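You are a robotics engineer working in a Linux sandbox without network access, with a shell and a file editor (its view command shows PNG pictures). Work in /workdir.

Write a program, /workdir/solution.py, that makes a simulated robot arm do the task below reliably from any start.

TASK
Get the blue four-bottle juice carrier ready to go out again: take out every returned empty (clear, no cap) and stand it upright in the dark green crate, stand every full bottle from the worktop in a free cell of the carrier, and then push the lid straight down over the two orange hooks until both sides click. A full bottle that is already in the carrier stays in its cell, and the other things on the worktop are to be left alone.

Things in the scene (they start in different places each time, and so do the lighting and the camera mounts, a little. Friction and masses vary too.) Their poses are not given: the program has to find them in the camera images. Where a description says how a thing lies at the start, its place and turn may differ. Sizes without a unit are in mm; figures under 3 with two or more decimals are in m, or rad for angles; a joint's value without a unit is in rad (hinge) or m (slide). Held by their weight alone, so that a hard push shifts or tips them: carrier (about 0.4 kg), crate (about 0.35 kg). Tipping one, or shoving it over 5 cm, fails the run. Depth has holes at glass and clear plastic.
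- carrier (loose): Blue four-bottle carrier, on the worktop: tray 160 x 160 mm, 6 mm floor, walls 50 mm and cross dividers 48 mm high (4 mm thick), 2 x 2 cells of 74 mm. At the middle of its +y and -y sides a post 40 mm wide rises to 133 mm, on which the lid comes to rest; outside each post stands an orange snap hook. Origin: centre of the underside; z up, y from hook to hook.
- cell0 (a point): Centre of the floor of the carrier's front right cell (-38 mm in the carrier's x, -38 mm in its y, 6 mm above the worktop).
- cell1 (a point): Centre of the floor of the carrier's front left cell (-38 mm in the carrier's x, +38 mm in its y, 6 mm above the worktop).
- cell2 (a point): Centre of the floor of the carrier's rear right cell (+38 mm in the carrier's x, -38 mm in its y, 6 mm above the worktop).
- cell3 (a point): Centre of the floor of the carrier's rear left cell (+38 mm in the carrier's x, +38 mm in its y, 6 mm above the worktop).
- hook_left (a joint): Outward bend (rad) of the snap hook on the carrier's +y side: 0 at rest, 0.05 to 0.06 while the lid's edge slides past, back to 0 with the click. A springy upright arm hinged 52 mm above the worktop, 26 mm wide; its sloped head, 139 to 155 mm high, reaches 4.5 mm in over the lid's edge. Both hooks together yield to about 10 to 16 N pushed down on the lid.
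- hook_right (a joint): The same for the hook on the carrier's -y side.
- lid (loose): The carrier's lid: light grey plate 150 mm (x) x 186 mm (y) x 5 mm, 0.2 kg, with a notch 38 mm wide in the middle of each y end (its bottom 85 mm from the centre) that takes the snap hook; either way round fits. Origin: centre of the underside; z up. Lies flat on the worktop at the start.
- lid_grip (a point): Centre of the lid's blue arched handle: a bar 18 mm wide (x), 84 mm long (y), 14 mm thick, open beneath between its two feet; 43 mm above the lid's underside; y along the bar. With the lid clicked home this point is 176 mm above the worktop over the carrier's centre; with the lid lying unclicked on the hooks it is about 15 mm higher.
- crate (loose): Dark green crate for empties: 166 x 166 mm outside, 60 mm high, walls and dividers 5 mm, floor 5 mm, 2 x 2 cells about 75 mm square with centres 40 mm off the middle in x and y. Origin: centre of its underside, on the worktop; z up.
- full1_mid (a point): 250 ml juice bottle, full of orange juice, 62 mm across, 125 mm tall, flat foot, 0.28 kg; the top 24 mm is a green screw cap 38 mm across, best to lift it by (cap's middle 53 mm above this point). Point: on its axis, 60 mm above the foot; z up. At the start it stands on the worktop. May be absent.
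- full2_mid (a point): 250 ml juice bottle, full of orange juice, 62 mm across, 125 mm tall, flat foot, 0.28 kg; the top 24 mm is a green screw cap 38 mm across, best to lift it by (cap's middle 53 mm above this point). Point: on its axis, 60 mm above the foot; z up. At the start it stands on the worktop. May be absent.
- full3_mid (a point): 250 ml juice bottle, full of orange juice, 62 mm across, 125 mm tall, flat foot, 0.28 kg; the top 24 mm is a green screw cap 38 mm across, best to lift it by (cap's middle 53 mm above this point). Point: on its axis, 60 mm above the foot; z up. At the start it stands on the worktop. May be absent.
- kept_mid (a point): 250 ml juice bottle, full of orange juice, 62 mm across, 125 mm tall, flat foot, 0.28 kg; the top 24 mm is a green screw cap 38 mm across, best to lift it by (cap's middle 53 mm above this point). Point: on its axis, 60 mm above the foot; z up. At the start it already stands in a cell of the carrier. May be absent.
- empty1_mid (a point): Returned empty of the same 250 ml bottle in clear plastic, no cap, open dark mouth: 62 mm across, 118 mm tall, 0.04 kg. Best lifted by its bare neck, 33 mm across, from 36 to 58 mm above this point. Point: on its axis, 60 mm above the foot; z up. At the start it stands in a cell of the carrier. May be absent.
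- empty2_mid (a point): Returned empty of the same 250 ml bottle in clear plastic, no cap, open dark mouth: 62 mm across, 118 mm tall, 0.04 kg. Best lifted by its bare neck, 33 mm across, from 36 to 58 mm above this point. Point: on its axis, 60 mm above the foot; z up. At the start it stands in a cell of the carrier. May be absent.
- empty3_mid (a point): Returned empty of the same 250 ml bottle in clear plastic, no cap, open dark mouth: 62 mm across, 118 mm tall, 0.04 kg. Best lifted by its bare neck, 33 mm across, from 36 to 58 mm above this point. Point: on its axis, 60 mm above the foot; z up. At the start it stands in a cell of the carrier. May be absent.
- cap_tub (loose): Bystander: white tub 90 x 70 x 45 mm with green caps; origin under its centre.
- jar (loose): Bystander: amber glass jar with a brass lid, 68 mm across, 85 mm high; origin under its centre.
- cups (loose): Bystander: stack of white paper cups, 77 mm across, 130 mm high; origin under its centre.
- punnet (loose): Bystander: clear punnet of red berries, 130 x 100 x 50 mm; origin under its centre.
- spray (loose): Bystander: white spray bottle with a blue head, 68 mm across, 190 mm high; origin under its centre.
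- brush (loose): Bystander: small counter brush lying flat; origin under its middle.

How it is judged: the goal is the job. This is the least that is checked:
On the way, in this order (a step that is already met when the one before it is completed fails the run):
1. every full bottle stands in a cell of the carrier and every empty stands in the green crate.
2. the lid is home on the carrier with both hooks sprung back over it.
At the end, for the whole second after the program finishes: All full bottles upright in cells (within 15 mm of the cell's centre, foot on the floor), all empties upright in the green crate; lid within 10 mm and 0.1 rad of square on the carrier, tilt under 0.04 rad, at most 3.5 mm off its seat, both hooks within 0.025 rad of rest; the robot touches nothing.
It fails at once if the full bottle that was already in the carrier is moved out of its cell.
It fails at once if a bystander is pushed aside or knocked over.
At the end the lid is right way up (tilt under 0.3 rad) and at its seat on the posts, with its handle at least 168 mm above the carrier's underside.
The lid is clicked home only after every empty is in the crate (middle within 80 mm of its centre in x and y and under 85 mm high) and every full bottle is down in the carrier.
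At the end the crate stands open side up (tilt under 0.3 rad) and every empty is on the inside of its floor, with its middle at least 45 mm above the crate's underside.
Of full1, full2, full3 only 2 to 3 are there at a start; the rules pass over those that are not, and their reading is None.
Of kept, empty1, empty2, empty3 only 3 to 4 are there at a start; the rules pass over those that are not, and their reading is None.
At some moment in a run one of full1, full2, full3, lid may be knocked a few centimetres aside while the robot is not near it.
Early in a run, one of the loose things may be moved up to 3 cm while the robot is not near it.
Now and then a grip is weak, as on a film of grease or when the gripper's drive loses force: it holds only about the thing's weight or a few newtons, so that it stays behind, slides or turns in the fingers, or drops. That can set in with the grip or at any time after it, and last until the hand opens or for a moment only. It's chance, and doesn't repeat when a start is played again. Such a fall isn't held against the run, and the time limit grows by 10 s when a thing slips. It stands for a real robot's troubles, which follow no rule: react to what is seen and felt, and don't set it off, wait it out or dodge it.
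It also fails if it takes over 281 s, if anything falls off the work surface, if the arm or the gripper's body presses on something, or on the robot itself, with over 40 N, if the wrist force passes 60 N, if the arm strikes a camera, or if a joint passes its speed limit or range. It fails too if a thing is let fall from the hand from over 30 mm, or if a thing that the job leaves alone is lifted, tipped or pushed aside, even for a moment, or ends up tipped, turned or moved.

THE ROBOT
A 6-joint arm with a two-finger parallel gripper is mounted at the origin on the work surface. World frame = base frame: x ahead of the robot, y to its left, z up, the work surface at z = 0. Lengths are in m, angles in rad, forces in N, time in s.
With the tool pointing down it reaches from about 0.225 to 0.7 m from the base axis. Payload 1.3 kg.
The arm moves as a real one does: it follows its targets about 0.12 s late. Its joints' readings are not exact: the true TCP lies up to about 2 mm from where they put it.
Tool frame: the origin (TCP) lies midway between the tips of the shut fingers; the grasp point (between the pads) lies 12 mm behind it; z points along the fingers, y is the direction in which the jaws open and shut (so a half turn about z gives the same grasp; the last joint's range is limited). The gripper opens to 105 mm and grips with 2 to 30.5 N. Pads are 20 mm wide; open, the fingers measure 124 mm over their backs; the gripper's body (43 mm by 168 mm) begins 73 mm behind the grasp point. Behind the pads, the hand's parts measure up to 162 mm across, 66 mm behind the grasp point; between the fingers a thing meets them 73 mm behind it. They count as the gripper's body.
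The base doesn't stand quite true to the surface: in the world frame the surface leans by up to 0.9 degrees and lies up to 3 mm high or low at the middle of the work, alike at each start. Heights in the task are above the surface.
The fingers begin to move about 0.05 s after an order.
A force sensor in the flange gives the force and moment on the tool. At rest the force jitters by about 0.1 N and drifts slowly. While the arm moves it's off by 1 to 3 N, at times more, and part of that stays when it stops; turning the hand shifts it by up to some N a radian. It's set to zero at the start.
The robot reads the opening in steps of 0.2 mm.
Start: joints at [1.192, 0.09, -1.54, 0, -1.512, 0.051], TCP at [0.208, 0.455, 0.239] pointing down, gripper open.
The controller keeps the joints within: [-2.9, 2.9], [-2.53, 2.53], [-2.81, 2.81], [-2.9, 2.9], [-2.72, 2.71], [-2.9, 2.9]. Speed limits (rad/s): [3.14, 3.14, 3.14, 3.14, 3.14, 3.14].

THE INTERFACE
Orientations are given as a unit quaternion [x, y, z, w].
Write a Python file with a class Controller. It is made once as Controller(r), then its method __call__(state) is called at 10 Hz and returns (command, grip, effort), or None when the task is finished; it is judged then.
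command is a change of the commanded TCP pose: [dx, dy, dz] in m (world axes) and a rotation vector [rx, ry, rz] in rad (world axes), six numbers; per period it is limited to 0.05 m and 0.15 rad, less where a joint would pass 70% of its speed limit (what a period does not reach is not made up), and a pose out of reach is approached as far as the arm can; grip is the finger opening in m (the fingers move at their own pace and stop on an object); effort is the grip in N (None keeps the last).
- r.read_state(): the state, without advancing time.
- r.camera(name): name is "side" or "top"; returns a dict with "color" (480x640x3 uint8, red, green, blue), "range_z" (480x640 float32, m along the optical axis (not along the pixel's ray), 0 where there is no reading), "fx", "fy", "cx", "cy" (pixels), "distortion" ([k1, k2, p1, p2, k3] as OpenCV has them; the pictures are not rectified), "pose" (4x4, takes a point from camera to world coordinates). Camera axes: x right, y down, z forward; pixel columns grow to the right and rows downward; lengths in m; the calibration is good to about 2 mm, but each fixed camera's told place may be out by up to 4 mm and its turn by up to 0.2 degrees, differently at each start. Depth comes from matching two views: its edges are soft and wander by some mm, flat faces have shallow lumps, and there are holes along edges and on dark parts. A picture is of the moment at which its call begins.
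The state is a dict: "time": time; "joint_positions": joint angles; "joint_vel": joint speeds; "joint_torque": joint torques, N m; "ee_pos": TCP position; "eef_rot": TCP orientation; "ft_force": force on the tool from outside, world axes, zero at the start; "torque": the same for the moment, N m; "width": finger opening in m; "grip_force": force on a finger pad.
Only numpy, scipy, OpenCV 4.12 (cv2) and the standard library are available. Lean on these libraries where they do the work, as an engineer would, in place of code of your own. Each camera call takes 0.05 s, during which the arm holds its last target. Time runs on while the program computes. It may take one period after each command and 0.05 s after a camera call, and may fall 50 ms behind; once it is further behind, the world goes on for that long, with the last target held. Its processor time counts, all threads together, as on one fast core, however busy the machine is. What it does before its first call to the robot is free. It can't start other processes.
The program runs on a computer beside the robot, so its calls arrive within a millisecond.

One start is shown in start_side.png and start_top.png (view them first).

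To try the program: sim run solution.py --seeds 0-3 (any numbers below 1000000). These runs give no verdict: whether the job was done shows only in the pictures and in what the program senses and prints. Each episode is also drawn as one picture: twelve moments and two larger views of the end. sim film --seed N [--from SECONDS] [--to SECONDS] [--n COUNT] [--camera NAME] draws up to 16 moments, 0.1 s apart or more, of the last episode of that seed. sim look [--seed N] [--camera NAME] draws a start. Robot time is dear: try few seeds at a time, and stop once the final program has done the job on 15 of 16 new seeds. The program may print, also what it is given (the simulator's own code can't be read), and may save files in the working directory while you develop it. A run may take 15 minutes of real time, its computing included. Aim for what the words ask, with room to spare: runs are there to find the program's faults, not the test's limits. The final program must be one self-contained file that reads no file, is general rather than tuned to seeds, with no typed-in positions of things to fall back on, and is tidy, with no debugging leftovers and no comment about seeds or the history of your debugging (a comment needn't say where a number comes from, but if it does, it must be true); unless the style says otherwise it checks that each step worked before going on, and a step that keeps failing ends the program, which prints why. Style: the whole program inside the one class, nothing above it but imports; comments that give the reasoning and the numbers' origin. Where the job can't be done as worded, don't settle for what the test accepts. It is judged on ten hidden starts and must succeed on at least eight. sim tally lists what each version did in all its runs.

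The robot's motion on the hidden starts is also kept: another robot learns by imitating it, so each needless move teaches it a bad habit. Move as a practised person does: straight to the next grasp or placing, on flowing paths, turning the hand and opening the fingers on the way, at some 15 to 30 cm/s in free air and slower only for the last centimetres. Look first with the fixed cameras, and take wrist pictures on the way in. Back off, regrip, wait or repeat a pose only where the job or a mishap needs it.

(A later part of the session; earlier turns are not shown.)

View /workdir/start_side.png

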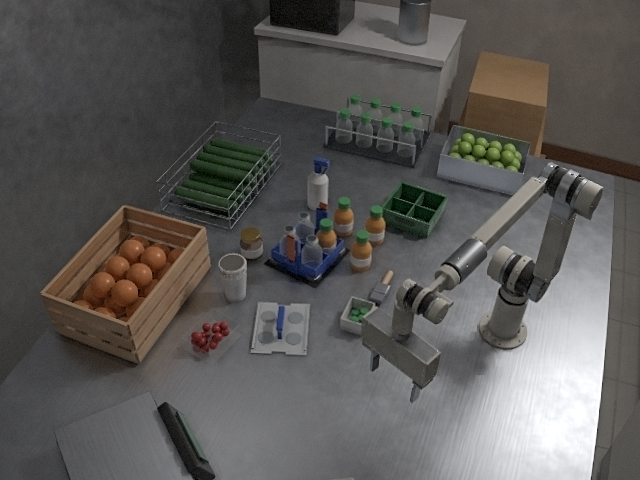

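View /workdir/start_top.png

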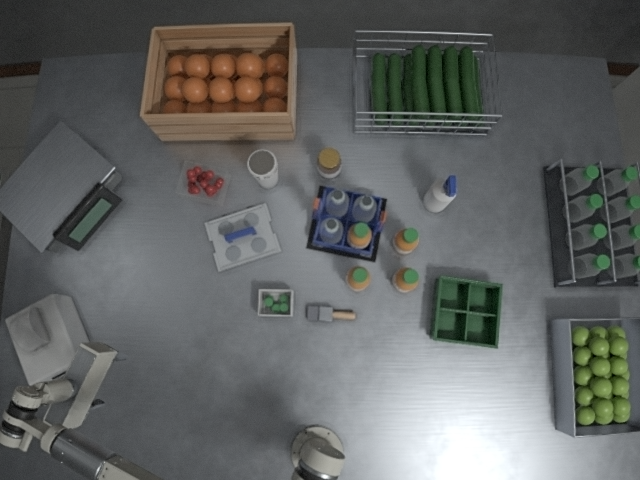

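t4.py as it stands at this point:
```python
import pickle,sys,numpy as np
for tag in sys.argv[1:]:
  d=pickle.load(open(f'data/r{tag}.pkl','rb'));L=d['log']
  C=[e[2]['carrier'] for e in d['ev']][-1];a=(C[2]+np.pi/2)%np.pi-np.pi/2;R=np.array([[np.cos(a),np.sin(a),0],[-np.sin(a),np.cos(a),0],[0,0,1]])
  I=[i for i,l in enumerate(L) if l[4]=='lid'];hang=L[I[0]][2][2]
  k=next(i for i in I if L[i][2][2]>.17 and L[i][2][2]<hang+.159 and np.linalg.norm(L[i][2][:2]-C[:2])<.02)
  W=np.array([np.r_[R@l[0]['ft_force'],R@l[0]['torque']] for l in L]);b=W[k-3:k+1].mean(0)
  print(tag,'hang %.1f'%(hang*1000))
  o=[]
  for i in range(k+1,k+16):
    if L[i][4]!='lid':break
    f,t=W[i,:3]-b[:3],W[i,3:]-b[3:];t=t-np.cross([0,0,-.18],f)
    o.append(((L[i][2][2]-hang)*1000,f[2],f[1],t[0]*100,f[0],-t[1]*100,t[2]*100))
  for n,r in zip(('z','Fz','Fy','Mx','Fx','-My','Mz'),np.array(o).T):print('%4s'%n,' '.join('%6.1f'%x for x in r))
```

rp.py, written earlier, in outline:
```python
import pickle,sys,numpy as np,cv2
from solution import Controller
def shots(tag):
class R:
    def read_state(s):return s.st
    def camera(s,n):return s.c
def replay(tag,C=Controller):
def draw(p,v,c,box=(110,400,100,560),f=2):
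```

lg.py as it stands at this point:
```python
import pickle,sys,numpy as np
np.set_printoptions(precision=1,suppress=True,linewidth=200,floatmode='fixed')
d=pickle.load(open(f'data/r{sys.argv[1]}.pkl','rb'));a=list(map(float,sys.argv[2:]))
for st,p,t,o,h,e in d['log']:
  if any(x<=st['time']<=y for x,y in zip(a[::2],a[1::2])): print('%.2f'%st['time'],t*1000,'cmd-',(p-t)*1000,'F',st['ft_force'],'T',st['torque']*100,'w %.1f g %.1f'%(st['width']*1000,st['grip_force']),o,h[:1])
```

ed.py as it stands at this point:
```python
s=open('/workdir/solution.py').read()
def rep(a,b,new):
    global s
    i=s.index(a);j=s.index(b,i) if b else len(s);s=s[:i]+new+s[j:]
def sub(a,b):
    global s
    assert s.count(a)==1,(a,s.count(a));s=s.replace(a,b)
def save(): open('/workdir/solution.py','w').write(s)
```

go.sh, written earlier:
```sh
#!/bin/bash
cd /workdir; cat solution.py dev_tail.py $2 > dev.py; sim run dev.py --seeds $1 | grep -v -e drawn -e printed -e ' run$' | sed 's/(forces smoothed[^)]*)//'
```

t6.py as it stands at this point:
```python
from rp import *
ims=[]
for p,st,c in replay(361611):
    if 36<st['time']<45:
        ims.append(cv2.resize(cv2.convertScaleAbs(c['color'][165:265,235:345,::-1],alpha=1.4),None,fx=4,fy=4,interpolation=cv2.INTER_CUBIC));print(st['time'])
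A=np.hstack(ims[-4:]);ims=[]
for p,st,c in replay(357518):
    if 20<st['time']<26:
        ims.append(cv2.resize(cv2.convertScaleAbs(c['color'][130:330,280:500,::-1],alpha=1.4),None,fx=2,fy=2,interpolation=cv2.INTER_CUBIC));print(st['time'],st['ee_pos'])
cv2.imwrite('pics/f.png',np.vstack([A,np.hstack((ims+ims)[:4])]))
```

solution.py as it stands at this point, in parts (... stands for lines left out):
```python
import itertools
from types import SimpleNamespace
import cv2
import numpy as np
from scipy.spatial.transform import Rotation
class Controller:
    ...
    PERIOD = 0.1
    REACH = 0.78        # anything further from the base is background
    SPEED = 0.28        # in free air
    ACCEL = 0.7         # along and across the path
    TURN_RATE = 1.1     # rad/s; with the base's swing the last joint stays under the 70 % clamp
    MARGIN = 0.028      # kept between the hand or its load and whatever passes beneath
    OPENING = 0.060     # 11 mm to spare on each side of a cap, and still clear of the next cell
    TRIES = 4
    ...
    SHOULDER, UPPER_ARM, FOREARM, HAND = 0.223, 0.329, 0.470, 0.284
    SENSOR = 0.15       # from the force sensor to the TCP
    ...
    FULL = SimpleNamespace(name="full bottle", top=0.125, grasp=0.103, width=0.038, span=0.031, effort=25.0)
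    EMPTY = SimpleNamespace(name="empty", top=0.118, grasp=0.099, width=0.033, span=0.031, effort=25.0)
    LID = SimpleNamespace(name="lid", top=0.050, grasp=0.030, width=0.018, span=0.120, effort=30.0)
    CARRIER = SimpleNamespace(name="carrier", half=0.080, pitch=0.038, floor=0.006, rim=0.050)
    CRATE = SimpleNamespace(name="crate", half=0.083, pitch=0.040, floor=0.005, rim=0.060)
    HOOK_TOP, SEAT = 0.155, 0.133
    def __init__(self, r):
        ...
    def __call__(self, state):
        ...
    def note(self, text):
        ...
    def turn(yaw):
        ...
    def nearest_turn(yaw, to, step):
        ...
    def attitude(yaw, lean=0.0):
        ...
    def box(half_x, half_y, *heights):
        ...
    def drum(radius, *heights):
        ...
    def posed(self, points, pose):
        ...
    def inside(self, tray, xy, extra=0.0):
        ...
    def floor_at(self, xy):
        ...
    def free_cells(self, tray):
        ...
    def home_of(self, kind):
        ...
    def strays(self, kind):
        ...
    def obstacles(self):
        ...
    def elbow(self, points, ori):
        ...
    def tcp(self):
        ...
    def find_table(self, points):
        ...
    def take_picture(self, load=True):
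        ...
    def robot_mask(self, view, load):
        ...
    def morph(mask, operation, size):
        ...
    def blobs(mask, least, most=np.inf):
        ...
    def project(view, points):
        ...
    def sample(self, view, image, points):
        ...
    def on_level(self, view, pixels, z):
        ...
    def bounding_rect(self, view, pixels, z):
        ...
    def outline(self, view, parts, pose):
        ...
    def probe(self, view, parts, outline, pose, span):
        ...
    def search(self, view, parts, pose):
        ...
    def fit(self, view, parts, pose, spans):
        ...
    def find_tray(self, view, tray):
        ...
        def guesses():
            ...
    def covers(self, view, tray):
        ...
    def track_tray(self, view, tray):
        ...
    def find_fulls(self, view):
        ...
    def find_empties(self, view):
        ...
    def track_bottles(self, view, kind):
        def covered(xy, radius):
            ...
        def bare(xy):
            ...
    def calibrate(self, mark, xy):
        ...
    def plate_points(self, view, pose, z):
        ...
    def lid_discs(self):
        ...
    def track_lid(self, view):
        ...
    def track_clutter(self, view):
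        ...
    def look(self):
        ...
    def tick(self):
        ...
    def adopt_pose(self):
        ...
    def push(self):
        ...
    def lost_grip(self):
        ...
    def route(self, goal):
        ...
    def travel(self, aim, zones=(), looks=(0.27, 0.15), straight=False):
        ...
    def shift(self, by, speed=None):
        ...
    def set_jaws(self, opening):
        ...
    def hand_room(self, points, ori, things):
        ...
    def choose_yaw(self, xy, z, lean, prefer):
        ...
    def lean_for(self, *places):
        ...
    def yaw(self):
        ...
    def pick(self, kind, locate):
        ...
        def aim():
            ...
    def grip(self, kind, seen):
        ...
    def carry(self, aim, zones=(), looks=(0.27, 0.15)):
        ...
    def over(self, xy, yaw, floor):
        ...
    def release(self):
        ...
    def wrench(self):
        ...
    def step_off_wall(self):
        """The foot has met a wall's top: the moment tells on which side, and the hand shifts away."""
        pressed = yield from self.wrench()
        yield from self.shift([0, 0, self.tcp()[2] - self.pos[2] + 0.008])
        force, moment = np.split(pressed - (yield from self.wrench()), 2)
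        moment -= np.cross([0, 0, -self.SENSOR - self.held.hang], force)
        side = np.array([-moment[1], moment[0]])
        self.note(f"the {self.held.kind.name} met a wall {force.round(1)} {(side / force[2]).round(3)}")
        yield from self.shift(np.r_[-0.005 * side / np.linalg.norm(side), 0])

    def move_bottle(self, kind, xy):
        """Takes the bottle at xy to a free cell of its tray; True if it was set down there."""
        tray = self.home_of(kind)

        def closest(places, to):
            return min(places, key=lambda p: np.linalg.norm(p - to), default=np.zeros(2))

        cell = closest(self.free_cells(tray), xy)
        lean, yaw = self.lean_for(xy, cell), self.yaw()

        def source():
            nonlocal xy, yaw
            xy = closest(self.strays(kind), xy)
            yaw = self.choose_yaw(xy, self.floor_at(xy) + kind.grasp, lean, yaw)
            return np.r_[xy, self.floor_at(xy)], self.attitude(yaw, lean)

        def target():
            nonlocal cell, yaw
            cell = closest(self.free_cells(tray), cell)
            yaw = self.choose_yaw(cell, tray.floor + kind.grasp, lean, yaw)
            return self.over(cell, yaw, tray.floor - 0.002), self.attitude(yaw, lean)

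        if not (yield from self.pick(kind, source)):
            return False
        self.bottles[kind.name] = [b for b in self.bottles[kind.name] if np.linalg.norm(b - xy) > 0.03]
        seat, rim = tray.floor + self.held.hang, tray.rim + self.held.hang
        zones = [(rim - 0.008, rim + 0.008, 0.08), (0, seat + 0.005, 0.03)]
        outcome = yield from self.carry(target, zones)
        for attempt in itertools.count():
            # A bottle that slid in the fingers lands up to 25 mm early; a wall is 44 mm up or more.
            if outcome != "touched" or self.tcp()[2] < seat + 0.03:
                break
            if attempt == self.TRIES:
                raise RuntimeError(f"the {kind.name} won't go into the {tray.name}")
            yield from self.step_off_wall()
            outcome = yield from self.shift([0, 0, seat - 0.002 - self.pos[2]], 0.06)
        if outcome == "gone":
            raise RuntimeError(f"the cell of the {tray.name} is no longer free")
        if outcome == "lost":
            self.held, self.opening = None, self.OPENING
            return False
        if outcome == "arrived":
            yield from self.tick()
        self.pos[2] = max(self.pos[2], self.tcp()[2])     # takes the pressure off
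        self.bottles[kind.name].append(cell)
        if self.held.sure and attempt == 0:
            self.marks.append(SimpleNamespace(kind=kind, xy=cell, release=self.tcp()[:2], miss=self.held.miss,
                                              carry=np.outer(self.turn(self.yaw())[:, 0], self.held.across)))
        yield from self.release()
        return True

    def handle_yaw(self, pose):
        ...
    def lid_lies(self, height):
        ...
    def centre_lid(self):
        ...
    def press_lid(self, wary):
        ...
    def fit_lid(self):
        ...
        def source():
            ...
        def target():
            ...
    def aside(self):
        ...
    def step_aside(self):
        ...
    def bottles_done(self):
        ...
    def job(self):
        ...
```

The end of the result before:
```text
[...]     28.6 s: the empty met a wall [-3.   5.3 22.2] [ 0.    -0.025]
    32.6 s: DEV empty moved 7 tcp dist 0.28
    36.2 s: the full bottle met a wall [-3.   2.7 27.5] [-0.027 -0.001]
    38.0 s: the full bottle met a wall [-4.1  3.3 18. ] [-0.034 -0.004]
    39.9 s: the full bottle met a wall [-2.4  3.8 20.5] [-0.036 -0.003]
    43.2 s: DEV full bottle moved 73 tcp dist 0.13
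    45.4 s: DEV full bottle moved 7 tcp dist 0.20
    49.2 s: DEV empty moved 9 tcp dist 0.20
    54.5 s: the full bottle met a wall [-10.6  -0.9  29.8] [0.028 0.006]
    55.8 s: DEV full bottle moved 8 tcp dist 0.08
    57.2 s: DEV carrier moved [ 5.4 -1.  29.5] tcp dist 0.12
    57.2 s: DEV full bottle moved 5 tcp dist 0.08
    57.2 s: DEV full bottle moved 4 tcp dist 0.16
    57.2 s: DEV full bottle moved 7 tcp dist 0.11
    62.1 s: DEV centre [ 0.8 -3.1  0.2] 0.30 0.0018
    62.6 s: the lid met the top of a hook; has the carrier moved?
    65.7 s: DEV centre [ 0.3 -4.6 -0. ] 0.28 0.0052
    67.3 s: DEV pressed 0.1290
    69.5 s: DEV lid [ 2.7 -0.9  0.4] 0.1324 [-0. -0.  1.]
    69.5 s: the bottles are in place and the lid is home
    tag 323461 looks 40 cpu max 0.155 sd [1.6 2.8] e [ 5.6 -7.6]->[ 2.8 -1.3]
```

```bash
cd /workdir; python3 t4.py 338551 323461; cat > t6.py <<'E'
from rp import *
ims=[]
for p,st,c in replay(338551):
    if 38<st['time']<50:
        ims.append(cv2.resize(cv2.convertScaleAbs(c['color'][175:275,215:325,::-1],alpha=1.4),None,fx=4.3,fy=4.3,interpolation=cv2.INTER_CUBIC));print(st['time'])
cv2.imwrite('pics/f.png',np.hstack([ims[0]]+ims[-3:]))
E
python3 t6.py; python3 lg.py 338551 29.9 33
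```

View /workdir/pics/f.png

```text
338551 hang 30.3
   z  154.6  153.7  153.0  151.0  148.2  146.2  144.6  142.4  139.6  135.8  133.1  133.1  133.0  133.0
  Fz    0.5    0.7    3.1    3.5    4.7    8.2   10.7    9.5    8.2    6.1    8.7   17.1   21.3   26.2
  Fy    0.1   -0.2   -0.8   -0.0   -2.1   -1.2   -1.6   -1.7   -3.0   -1.3    1.2   -2.1   -3.3   -4.5
  Mx    0.8   -2.8    5.7  -10.2   18.4   11.7   19.3   33.0   36.4  -54.9  -44.6  -40.5  -39.2  -29.1
  Fx   -0.5   -2.2   -3.8   -2.9   -3.3   -5.2   -6.3   -4.2   -2.8   -0.5   -2.9   -7.3   -7.5   -8.4
 -My    5.4   -3.6   -7.1  -20.0  -15.1  -17.1  -25.4  -13.1  -11.3   -8.9   -1.0   -1.2   -6.9  -18.1
  Mz    1.4   17.3    3.7    5.9    8.8   11.0   11.0    4.7    8.7    5.3    5.5    6.9    5.1    3.6
323461 hang 30.2
   z  154.9  153.8  152.5  155.4  163.9  176.4  193.4  210.7  222.1  230.8  238.0  243.9  248.0  250.0  248.7
  Fz    4.2    5.0    5.3   -1.8    0.3   -1.2    0.5   -0.4   -0.2   -0.9   -1.2    1.3    1.5    0.1    0.8
  Fy   -1.2   -1.1   -1.5   -0.1   -0.2   -0.6   -1.4   -0.6   -0.3    0.4   -0.4    0.0    1.1    2.6    0.6
  Mx   36.5   41.1   40.9    4.7   -0.9   -0.7   17.0    8.0    4.6   -7.2    7.7   -0.9  -20.4  -41.9   -3.1
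  Fx   -0.4   -1.1    0.5   -0.1    1.0   -0.0    1.0    2.6    1.5   -0.2    1.2   -1.4    1.9    2.5    1.4
 -My  -11.7  -11.8  -14.4   -1.8  -15.2    5.2  -16.5  -44.1  -27.0    3.2  -21.3   25.0  -32.7  -45.6  -27.3
  Mz    7.3   12.8    6.5   -1.7   -1.7   -1.1   -0.3   -1.0   -0.9   -1.4   -0.3   -0.0   -1.4    0.0   -2.1
38.8083
40.1583
40.6083
41.5583
43.4083
45.3583
29.96 [612.5 158.5 147.7] cmd- [ -5.9  -5.8 -16.1] F [-3.9  6.5 20.3] T [104.7 111.6  -5.6] w 37.4 g 25.2 0.0 f
30.06 [612.6 158.5 147.6] cmd- [ -6.1  -5.9 -12.8] F [-3.1  6.2 19.8] T [95.6 89.6 -3.4] w 37.4 g 25.1 0.0 f
30.16 [612.6 158.5 147.6] cmd- [-6.1 -5.9 -4.0] F [-3.1  6.1 19.6] T [96.7 89.7 -4.2] w 37.4 g 25.1 0.0 f
30.26 [612.0 158.1 147.9] cmd- [-5.4 -5.4  4.6] F [ 0.3  4.4 15.0] T [47.2 -4.3  4.6] w 37.4 g 24.9 0.0 f
30.36 [609.9 156.3 148.7] cmd- [-3.3 -3.6  3.8] F [3.1 0.3 2.1] T [ -5.8 -78.0   7.2] w 37.2 g 24.8 0.0 f
30.46 [605.9 154.6 149.2] cmd- [ 0.7 -1.9  3.3] F [ 0.9  0.3 -1.3] T [  7.1 -27.6   1.9] w 37.4 g 24.9 0.0 f
30.56 [605.1 153.9 149.5] cmd- [ 1.5 -1.3  2.9] F [ 0.7  0.6 -1.9] T [ 18.5 -25.4   1.5] w 37.4 g 24.9 0.0 f
30.66 [604.9 153.5 149.7] cmd- [ 1.7 -0.8  2.7] F [ 0.6  0.9 -2.7] T [ 26.2 -13.4   1.1] w 37.4 g 24.9 0.0 f
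30.76 [604.9 153.2 149.9] cmd- [ 1.6 -0.5  2.5] F [-0.0  1.5 -2.9] T [30.3 -3.2  0.4] w 37.4 g 24.9 0.0 f
30.86 [605.4 153.0 150.5] cmd- [1.9 2.1 2.0] F [-0.1  1.3 -2.9] T [26.5 -2.9 -2.2] w 37.4 g 24.9 0.0 f
30.96 [605.8 153.0 151.2] cmd- [2.1 4.5 1.3] F [-0.5  0.7 -2.5] T [23.2  1.5 -2.5] w 37.4 g 24.9 0.0 f
31.06 [607.2 153.5 153.0] cmd- [ 0.7  4.0 -3.4] F [-0.2  0.1 -2.7] T [ 6.0 -1.9 -1.1] w 37.4 g 24.9 0.0 f
31.16 [608.1 155.2 153.2] cmd- [-0.2  2.3 -9.0] F [ 0.2  0.7 -2.3] T [ 4.0 -4.0  0.1] w 37.4 g 24.9 0.0 f
31.26 [608.7 156.4 151.3] cmd- [ -0.8   1.1 -12.9] F [ 0.0  0.9 -3.1] T [ 2.1 -1.3 -0.3] w 37.4 g 24.9 0.0 f
31.36 [610.0 157.7 148.5] cmd- [ -2.1  -0.2 -10.1] F [-1.5  2.4  5.9] T [38.5 34.2 -3.9] w 37.4 g 25.0 0.0 f
31.46 [611.0 159.7 147.7] cmd- [-3.1 -2.2 -9.3] F [-3.3  4.0 11.7] T [55.6 79.4 -8.9] w 37.4 g 25.0 0.0 f
31.56 [611.2 160.4 147.5] cmd- [-3.3 -2.9 -9.1] F [-3.2  3.5 11.6] T [ 50.3  89.3 -10.9] w 37.4 g 25.1 0.0 f
31.66 [611.3 160.6 147.5] cmd- [-3.4 -3.1 -9.0] F [-3.3  3.6 11.3] T [ 50.1  89.2 -10.4] w 37.4 g 25.1 0.0 f
31.76 [611.3 160.6 147.5] cmd- [-3.4 -3.1 -9.0] F [-3.5  3.6 11.6] T [ 50.6  91.6 -10.3] w 37.4 g 25.1 0.0 f
31.86 [611.3 160.6 147.5] cmd- [-3.4 -3.1 -6.0] F [-3.3  3.4 11.7] T [50.7 89.9 -9.1] w 37.4 g 25.1 0.0 f
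31.96 [611.3 160.6 147.5] cmd- [-3.4 -3.1 -0.5] F [-3.3  3.4 11.4] T [ 50.9  89.8 -10.4] w 37.4 g 25.1 0.0 f
32.06 [610.8 160.3 147.6] cmd- [-2.9 -2.8  4.9] F [-0.8  2.6 10.0] T [18.4 16.4 -1.9] w 37.4 g 24.9 0.0 f
32.16 [609.6 159.4 148.2] cmd- [-1.7 -1.9  4.3] F [ 2.0 -0.3  1.9] T [-26.6 -54.4   5.3] w 37.2 g 24.8 0.0 f
32.26 [607.1 158.7 148.7] cmd- [ 0.8 -1.2  3.7] F [ 0.7  0.6 -1.6] T [  0.8 -16.4   1.4] w 37.4 g 24.9 0.0 f
32.36 [606.4 158.4 148.9] cmd- [ 1.5 -0.9  3.6] F [ 0.6  0.6 -1.7] T [  4.5 -12.3   0.9] w 37.4 g 24.9 0.0 f
32.46 [606.3 158.1 149.0] cmd- [ 1.6 -0.6  3.5] F [-0.0  0.8 -2.0] T [ 7.1 -3.9  0.4] w 37.4 g 24.9 0.0 f
32.56 [606.4 157.7 149.1] cmd- [ 1.5 -0.2  3.3] F [ 0.0  0.5 -2.6] T [ 1.0 -1.6  0.0] w 37.4 g 24.9 0.0 f
32.66 [606.7 157.5 149.4] cmd- [1.5 2.5 3.0] F [ 0.3  0.0 -2.8] T [ 0.9 -1.3  0.3] w 37.4 g 24.9 0.0 f
32.76 [607.1 157.6 150.0] cmd- [1.6 4.9 2.5] F [-0.2  0.2 -2.1] T [ 1.6  0.9 -0.8] w 37.4 g 24.9 0.0 f
32.86 [608.1 158.2 151.8] cmd- [ 0.5  4.2 -2.2] F [-0.3 -0.1 -2.9] T [-1.5  0.6 -0.6] w 37.4 g 24.9 0.0 f
32.96 [608.9 160.4 153.6] cmd- [-0.2  2.1 -9.4] F [ 0.4  0.1 -2.7] T [ 3.8 -3.4  0.6] w 37.4 g 24.9 0.0 f
```

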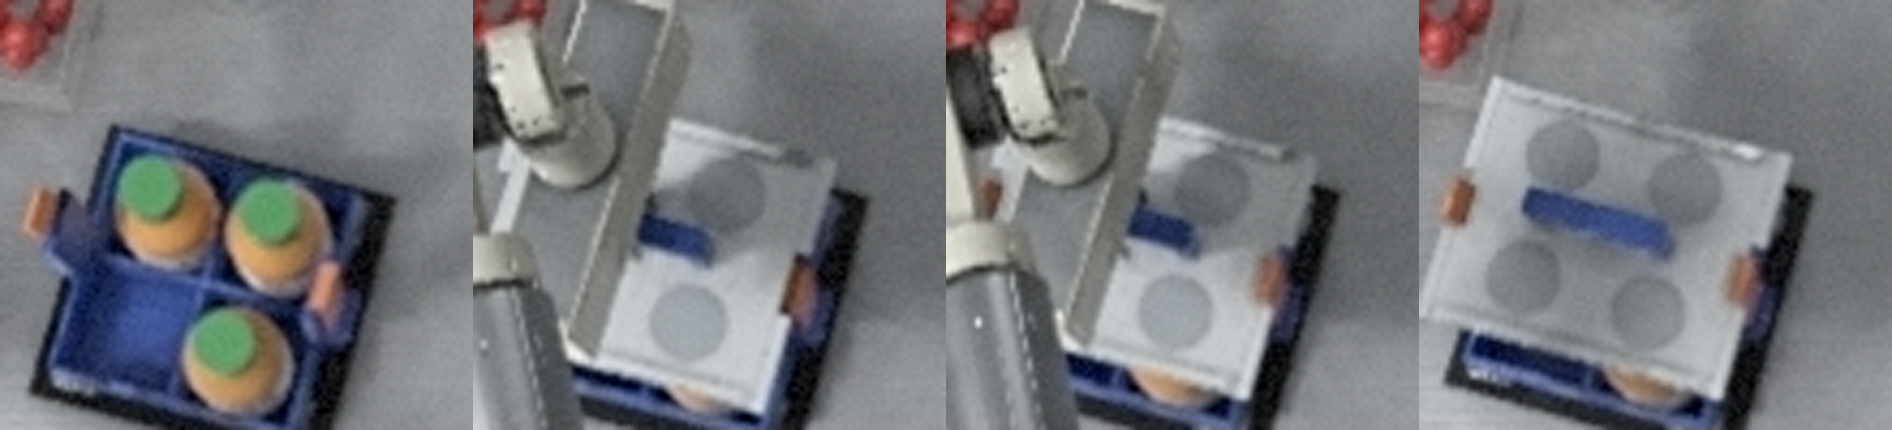

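```bash
cd /workdir; python3 - <<'E'
from ed import *
sub("""        pressed = yield from self.wrench()
        yield from self.shift([0, 0, self.tcp()[2] - self.pos[2] + 0.008])""","""        self.pos[2] = self.tcp()[2] - 0.005               # about 10 N against the arm's give
        pressed = yield from self.wrench()
        yield from self.shift([0, 0, 0.018])""")
sub("np.r_[-0.005 * side","np.r_[-0.006 * side")
sub("if self.held.sure and attempt == 0:","if self.held.sure:")
save()
E
cat > inj2.py <<'E'
    dropped=0;dt=0
    def lost_grip(s):
        if s.held and not s.dropped:
            seed=int(s.shots[0][1]['pose'][0,3]*1e6)
            want=(s.FULL,s.EMPTY)[seed%2]
            if s.held.kind is want and np.linalg.norm(s.tcp()[:2]-s.held.seen[:2])>(.05 if want is s.FULL else .17):
                s.dropped=1;s.opening=.045;s.note('DEV drop '+want.name)
        elif s.dropped==1:
            s.dt+=1
            if s.dt==2: s.opening=0.;s.dropped=2
        return super().lost_grip()
E
./go.sh 2-5 inj2.py
```

```text
seed 2: ran (43.58 s, 0.53 s of it while the program computed)
  peaks : {'wrist_N': 4.47, 'joint_speed': 0.27}
    5.4 s: DEV drop empty
    5.8 s: DEV weak empty 0.0 at [ 0.49  -0.198  0.265]
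    5.9 s: the empty slipped from the hand
    14.8 s: DEV empty moved 5 tcp dist 0.14
    Giving up at 41.8 s: finding a place for every bottle keeps failing
    tag 333129 looks 29 cpu max 0.143 sd [0.9 2.9] e [ 4.8 -0.7]->[-3.3  0.7]; f [-2.5 -0. ]->[-2.   0.5]; e [ 3.1 -0.1]->[-2.7  0.6]; f [-0.3 -0.3]->[-2.6  0.6]; f [ 0.9 -0.9]->[-2.7  0.6]
seed 3: ran (38.43 s, 0.48 s of it while the program computed)
  peaks : {'wrist_N': 4.73, 'joint_speed': 0.19}
    5.5 s: DEV drop empty
    5.9 s: DEV weak empty 0.0 at [ 0.578 -0.228  0.248]
    6.0 s: the empty slipped from the hand
    Giving up at 36.7 s: finding a place for every bottle keeps failing
    tag 346389 looks 27 cpu max 0.144 sd [1.1 2.3] e [ 1.5 -1.6]->[-1.4  0.3]; f [-0.1  0.6]->[-1.   0.2]; f [ 0.6 -0.1]->[-1.   0.3]; f [1.3 0.6]->[-1.   0.4]
seed 4: ran (26.94 s, 0.14 s of it while the program computed)
  peaks : {'wrist_N': 18.76, 'joint_speed': 0.32}
    5.6 s: DEV drop empty
    5.9 s: DEV weak empty 0.0 at [ 0.506 -0.273  0.197]
    6.0 s: the empty slipped from the hand
    6.1 s: DEV full bottle moved 18 tcp dist 0.15
    18.8 s: the empty met a wall [0.7 0.2 0.3] [-0.613 -0.249]
    20.9 s: the empty met a wall [-0.9  2.6 11.2] [-0.005 -0.033]
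    22.9 s: the empty met a wall [1.1 1.3 9. ] [ 0.003 -0.035]
    24.9 s: the empty met a wall [-0.6  1.2  9.1] [ 0.003 -0.031]
    Giving up at 25.6 s: the empty won't go into the crate
    tag 324097 looks 12 cpu max 0.137 sd [1.3 2.9] f [-0.7 -0.1]->[ 0.7 -0.2]
seed 5: ran (40.58 s, 0.53 s of it while the program computed)
  peaks : {'wrist_N': 23.23, 'joint_speed': 0.2}
    13.7 s: DEV weak empty 3.8 at [0.539 0.093 0.282]
    21.6 s: DEV drop full bottle
    21.9 s: DEV weak full bottle 0.0 at [ 0.608 -0.125  0.295]
    22.0 s: the full bottle slipped from the hand
    23.7 s: DEV carrier moved [ -1.8  -2.2 -37.2] tcp dist 0.20
    23.7 s: DEV full bottle count 2->3
    35.1 s: DEV centre [ 0.5 -0.8  8.1] 0.33 0.0001
    36.6 s: DEV pressed 0.1328
    38.8 s: DEV lid [ 3.  -1.1 -0.5] 0.1331 [-0. -0.  1.]
    38.8 s: the bottles are in place and the lid is home
    tag 332398 looks 30 cpu max 0.141 sd [1.5 2.4] e [0.4 1.6]->[ 0.3 -0.1]; e [0.4 2.2]->[ 0.4 -0.2]; f [0.1 2.1]->[ 0.3 -1.4]
```

```bash
cd /workdir; cat > t11.py <<'E'
from rp import *
rows=[]
for a in sys.argv[1:]:
  tag,t=a.split(':')
  for p,st,c in replay(tag):
    v=p.look()
    if st['time']>float(t):
        h=cv2.applyColorMap(np.clip((v.z+.01)/.17*255,0,255).astype(np.uint8),cv2.COLORMAP_TURBO);h[v.hole]=0
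        rows.append(np.hstack([draw(p,v,c,(90,400,150,630)),cv2.resize(h[90:400,150:630],None,fx=2,fy=2,interpolation=0)]));break
cv2.imwrite('pics/f.png',np.vstack(rows))
E
python3 t11.py 333129:36 346389:33 324097:12
```

View /workdir/pics/f.png

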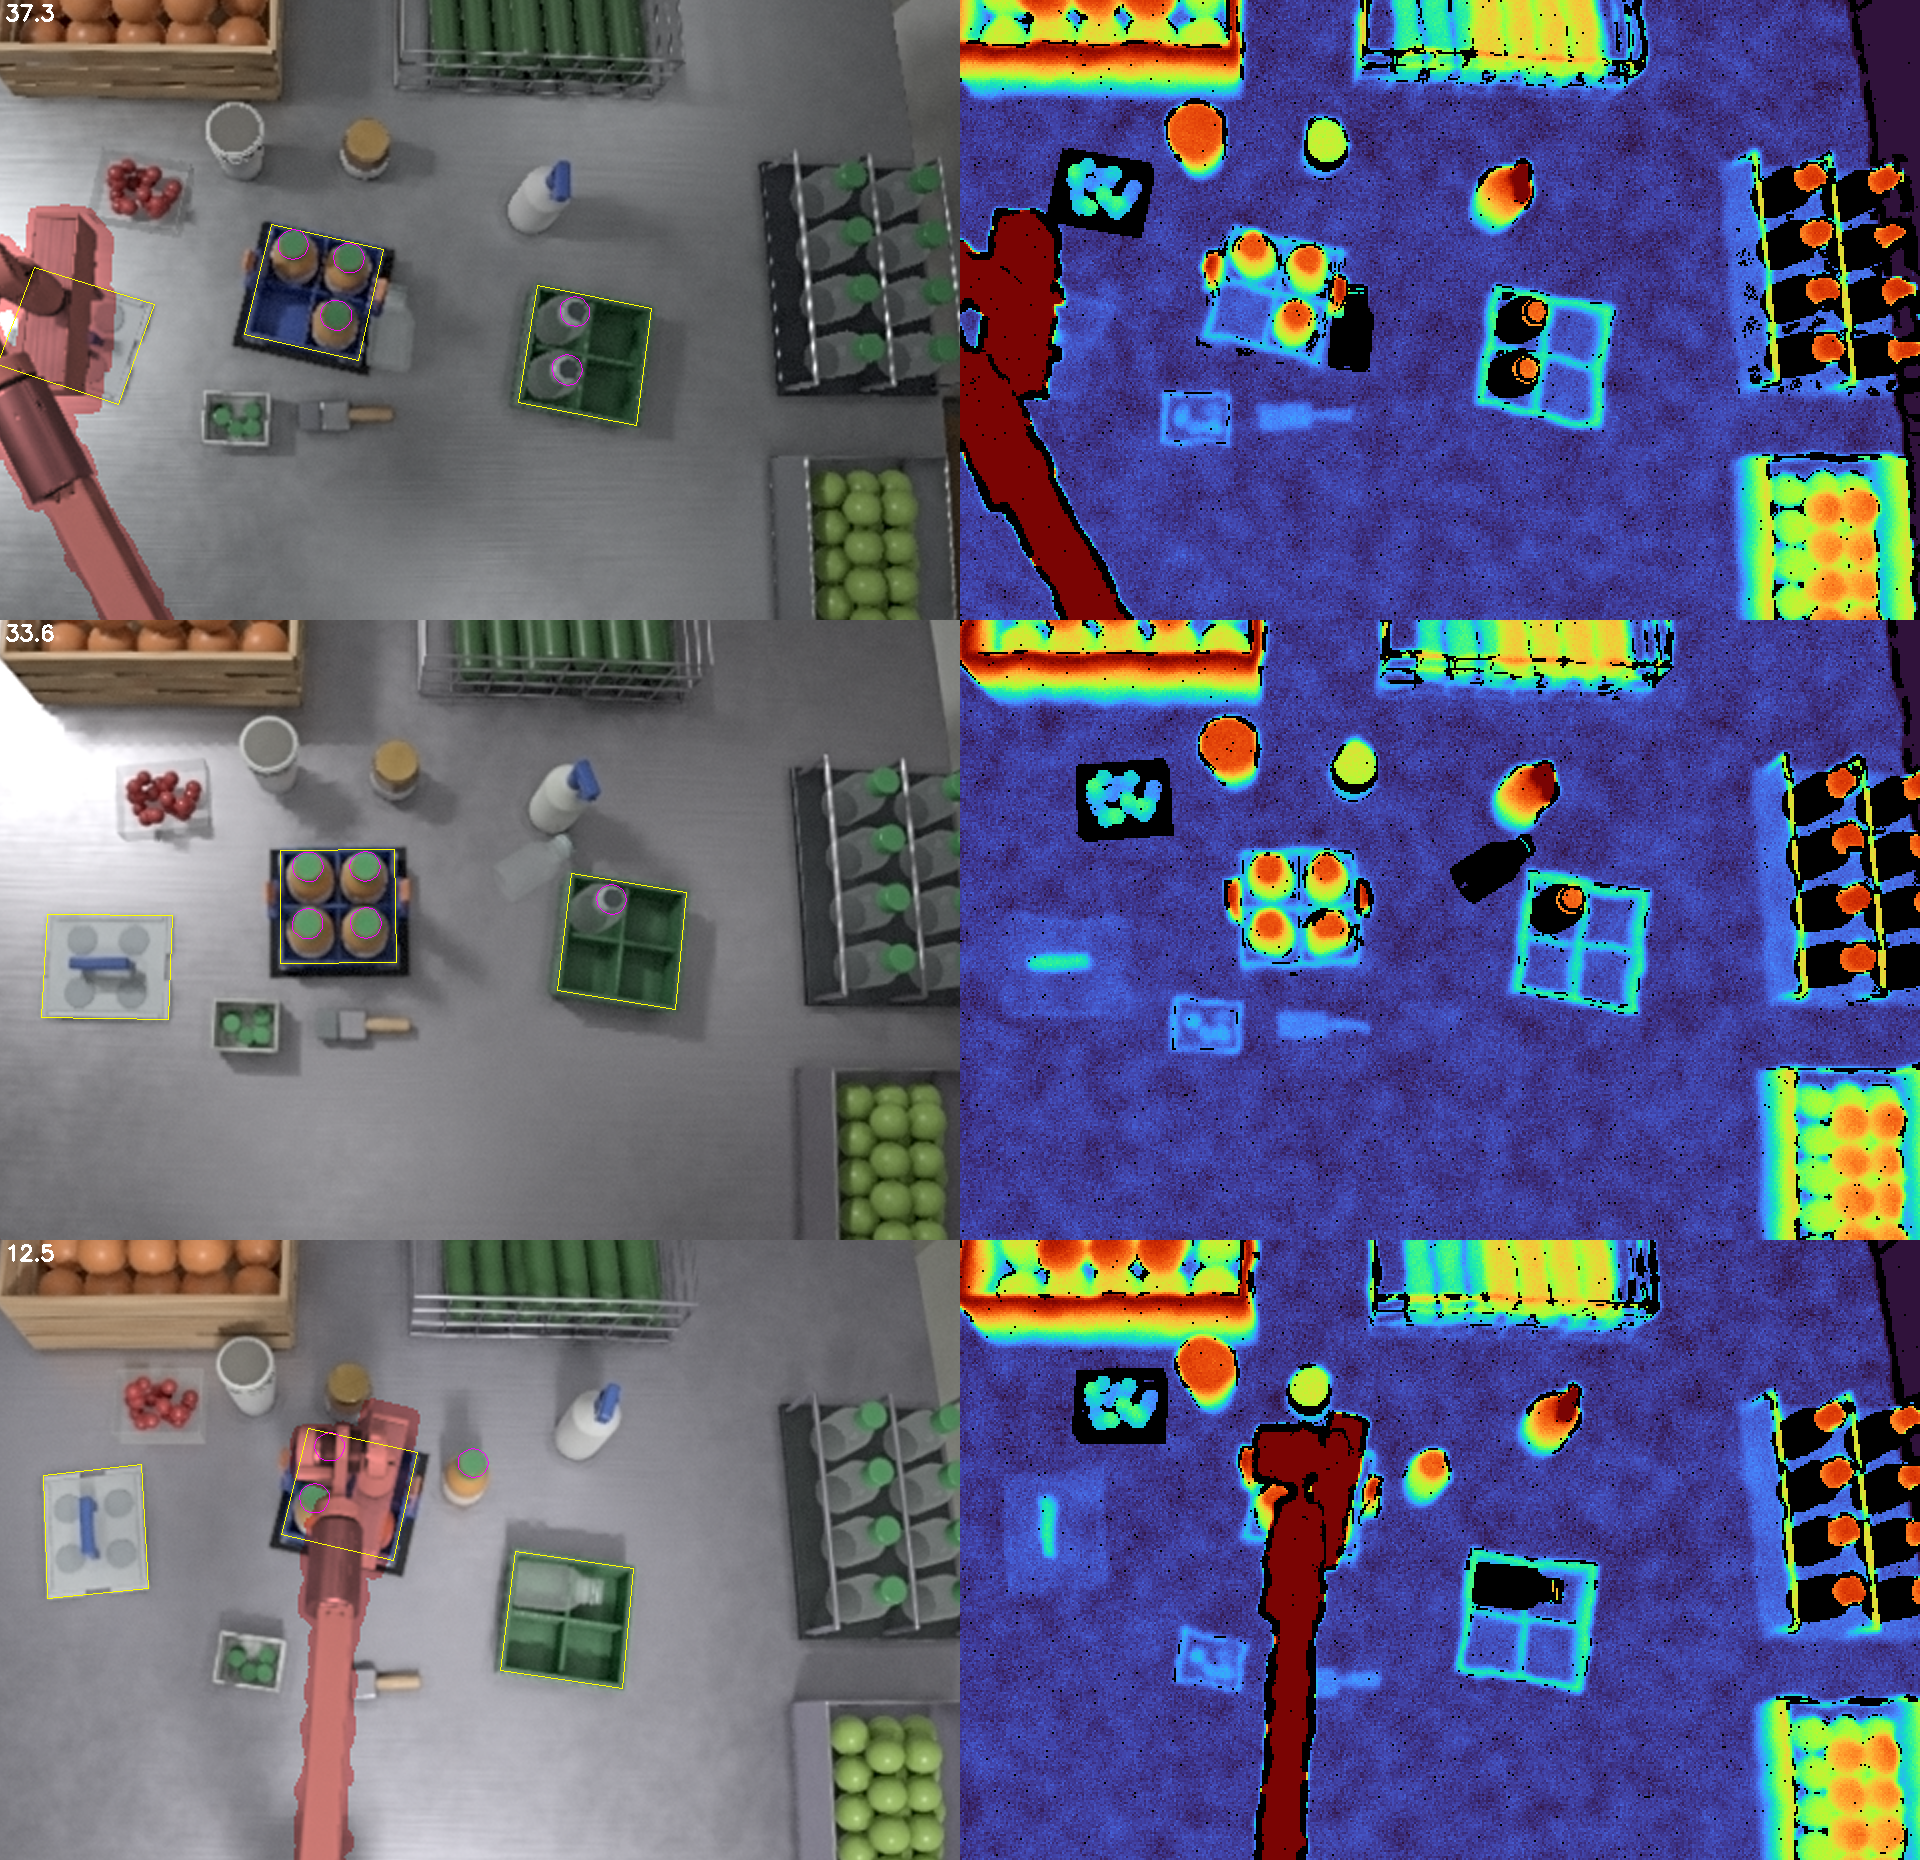

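```bash
cd /workdir; sed -e 's/want=(s.FULL,s.EMPTY)\[seed%2\]/want=s.FULL/; s/(.05 if want/(.02+.03*(seed%3) if want/' inj2.py > inj3.py; cat >> inj3.py <<'E'
    def step_aside(s):
        yield from super().step_aside()
        for _ in range(2):
            for _ in range(8): yield from s.tick()
            s.look()
        raise RuntimeError('end')
E
./go.sh 18-23 inj3.py | grep -e tag -e drop | cut -c1-40 | tee o.txt; python3 - <<'E'
import re
from rp import *
ims=[]
for tag in re.findall(r'tag (\d+)',open('o.txt').read()):
    L=[]
    for p,st,c in replay(tag): v=p.look();L.append(draw(p,v,c,(110,380,200,520)))
    ims.append(np.vstack([L[-3],L[-1]]))
cv2.imwrite('pics/f.png',cv2.resize(np.vstack([np.hstack(ims[:3]),np.hstack(ims[3:])]),None,fx=.85,fy=.85))
E
```

View /workdir/pics/f.png

```text
    23.3 s: DEV drop full bottle
    tag 342513 looks 23 cpu max 0.105 sd
    17.8 s: DEV drop full bottle
    tag 355003 looks 18 cpu max 0.101 sd
    23.4 s: DEV drop full bottle
    tag 354735 looks 24 cpu max 0.105 sd
    20.4 s: DEV drop full bottle
    tag 354355 looks 23 cpu max 0.111 sd
    28.9 s: DEV drop full bottle
    tag 328325 looks 26 cpu max 0.130 sd
    11.2 s: DEV drop full bottle
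    tag 345428 looks 14 cpu max 0.112 sd
```

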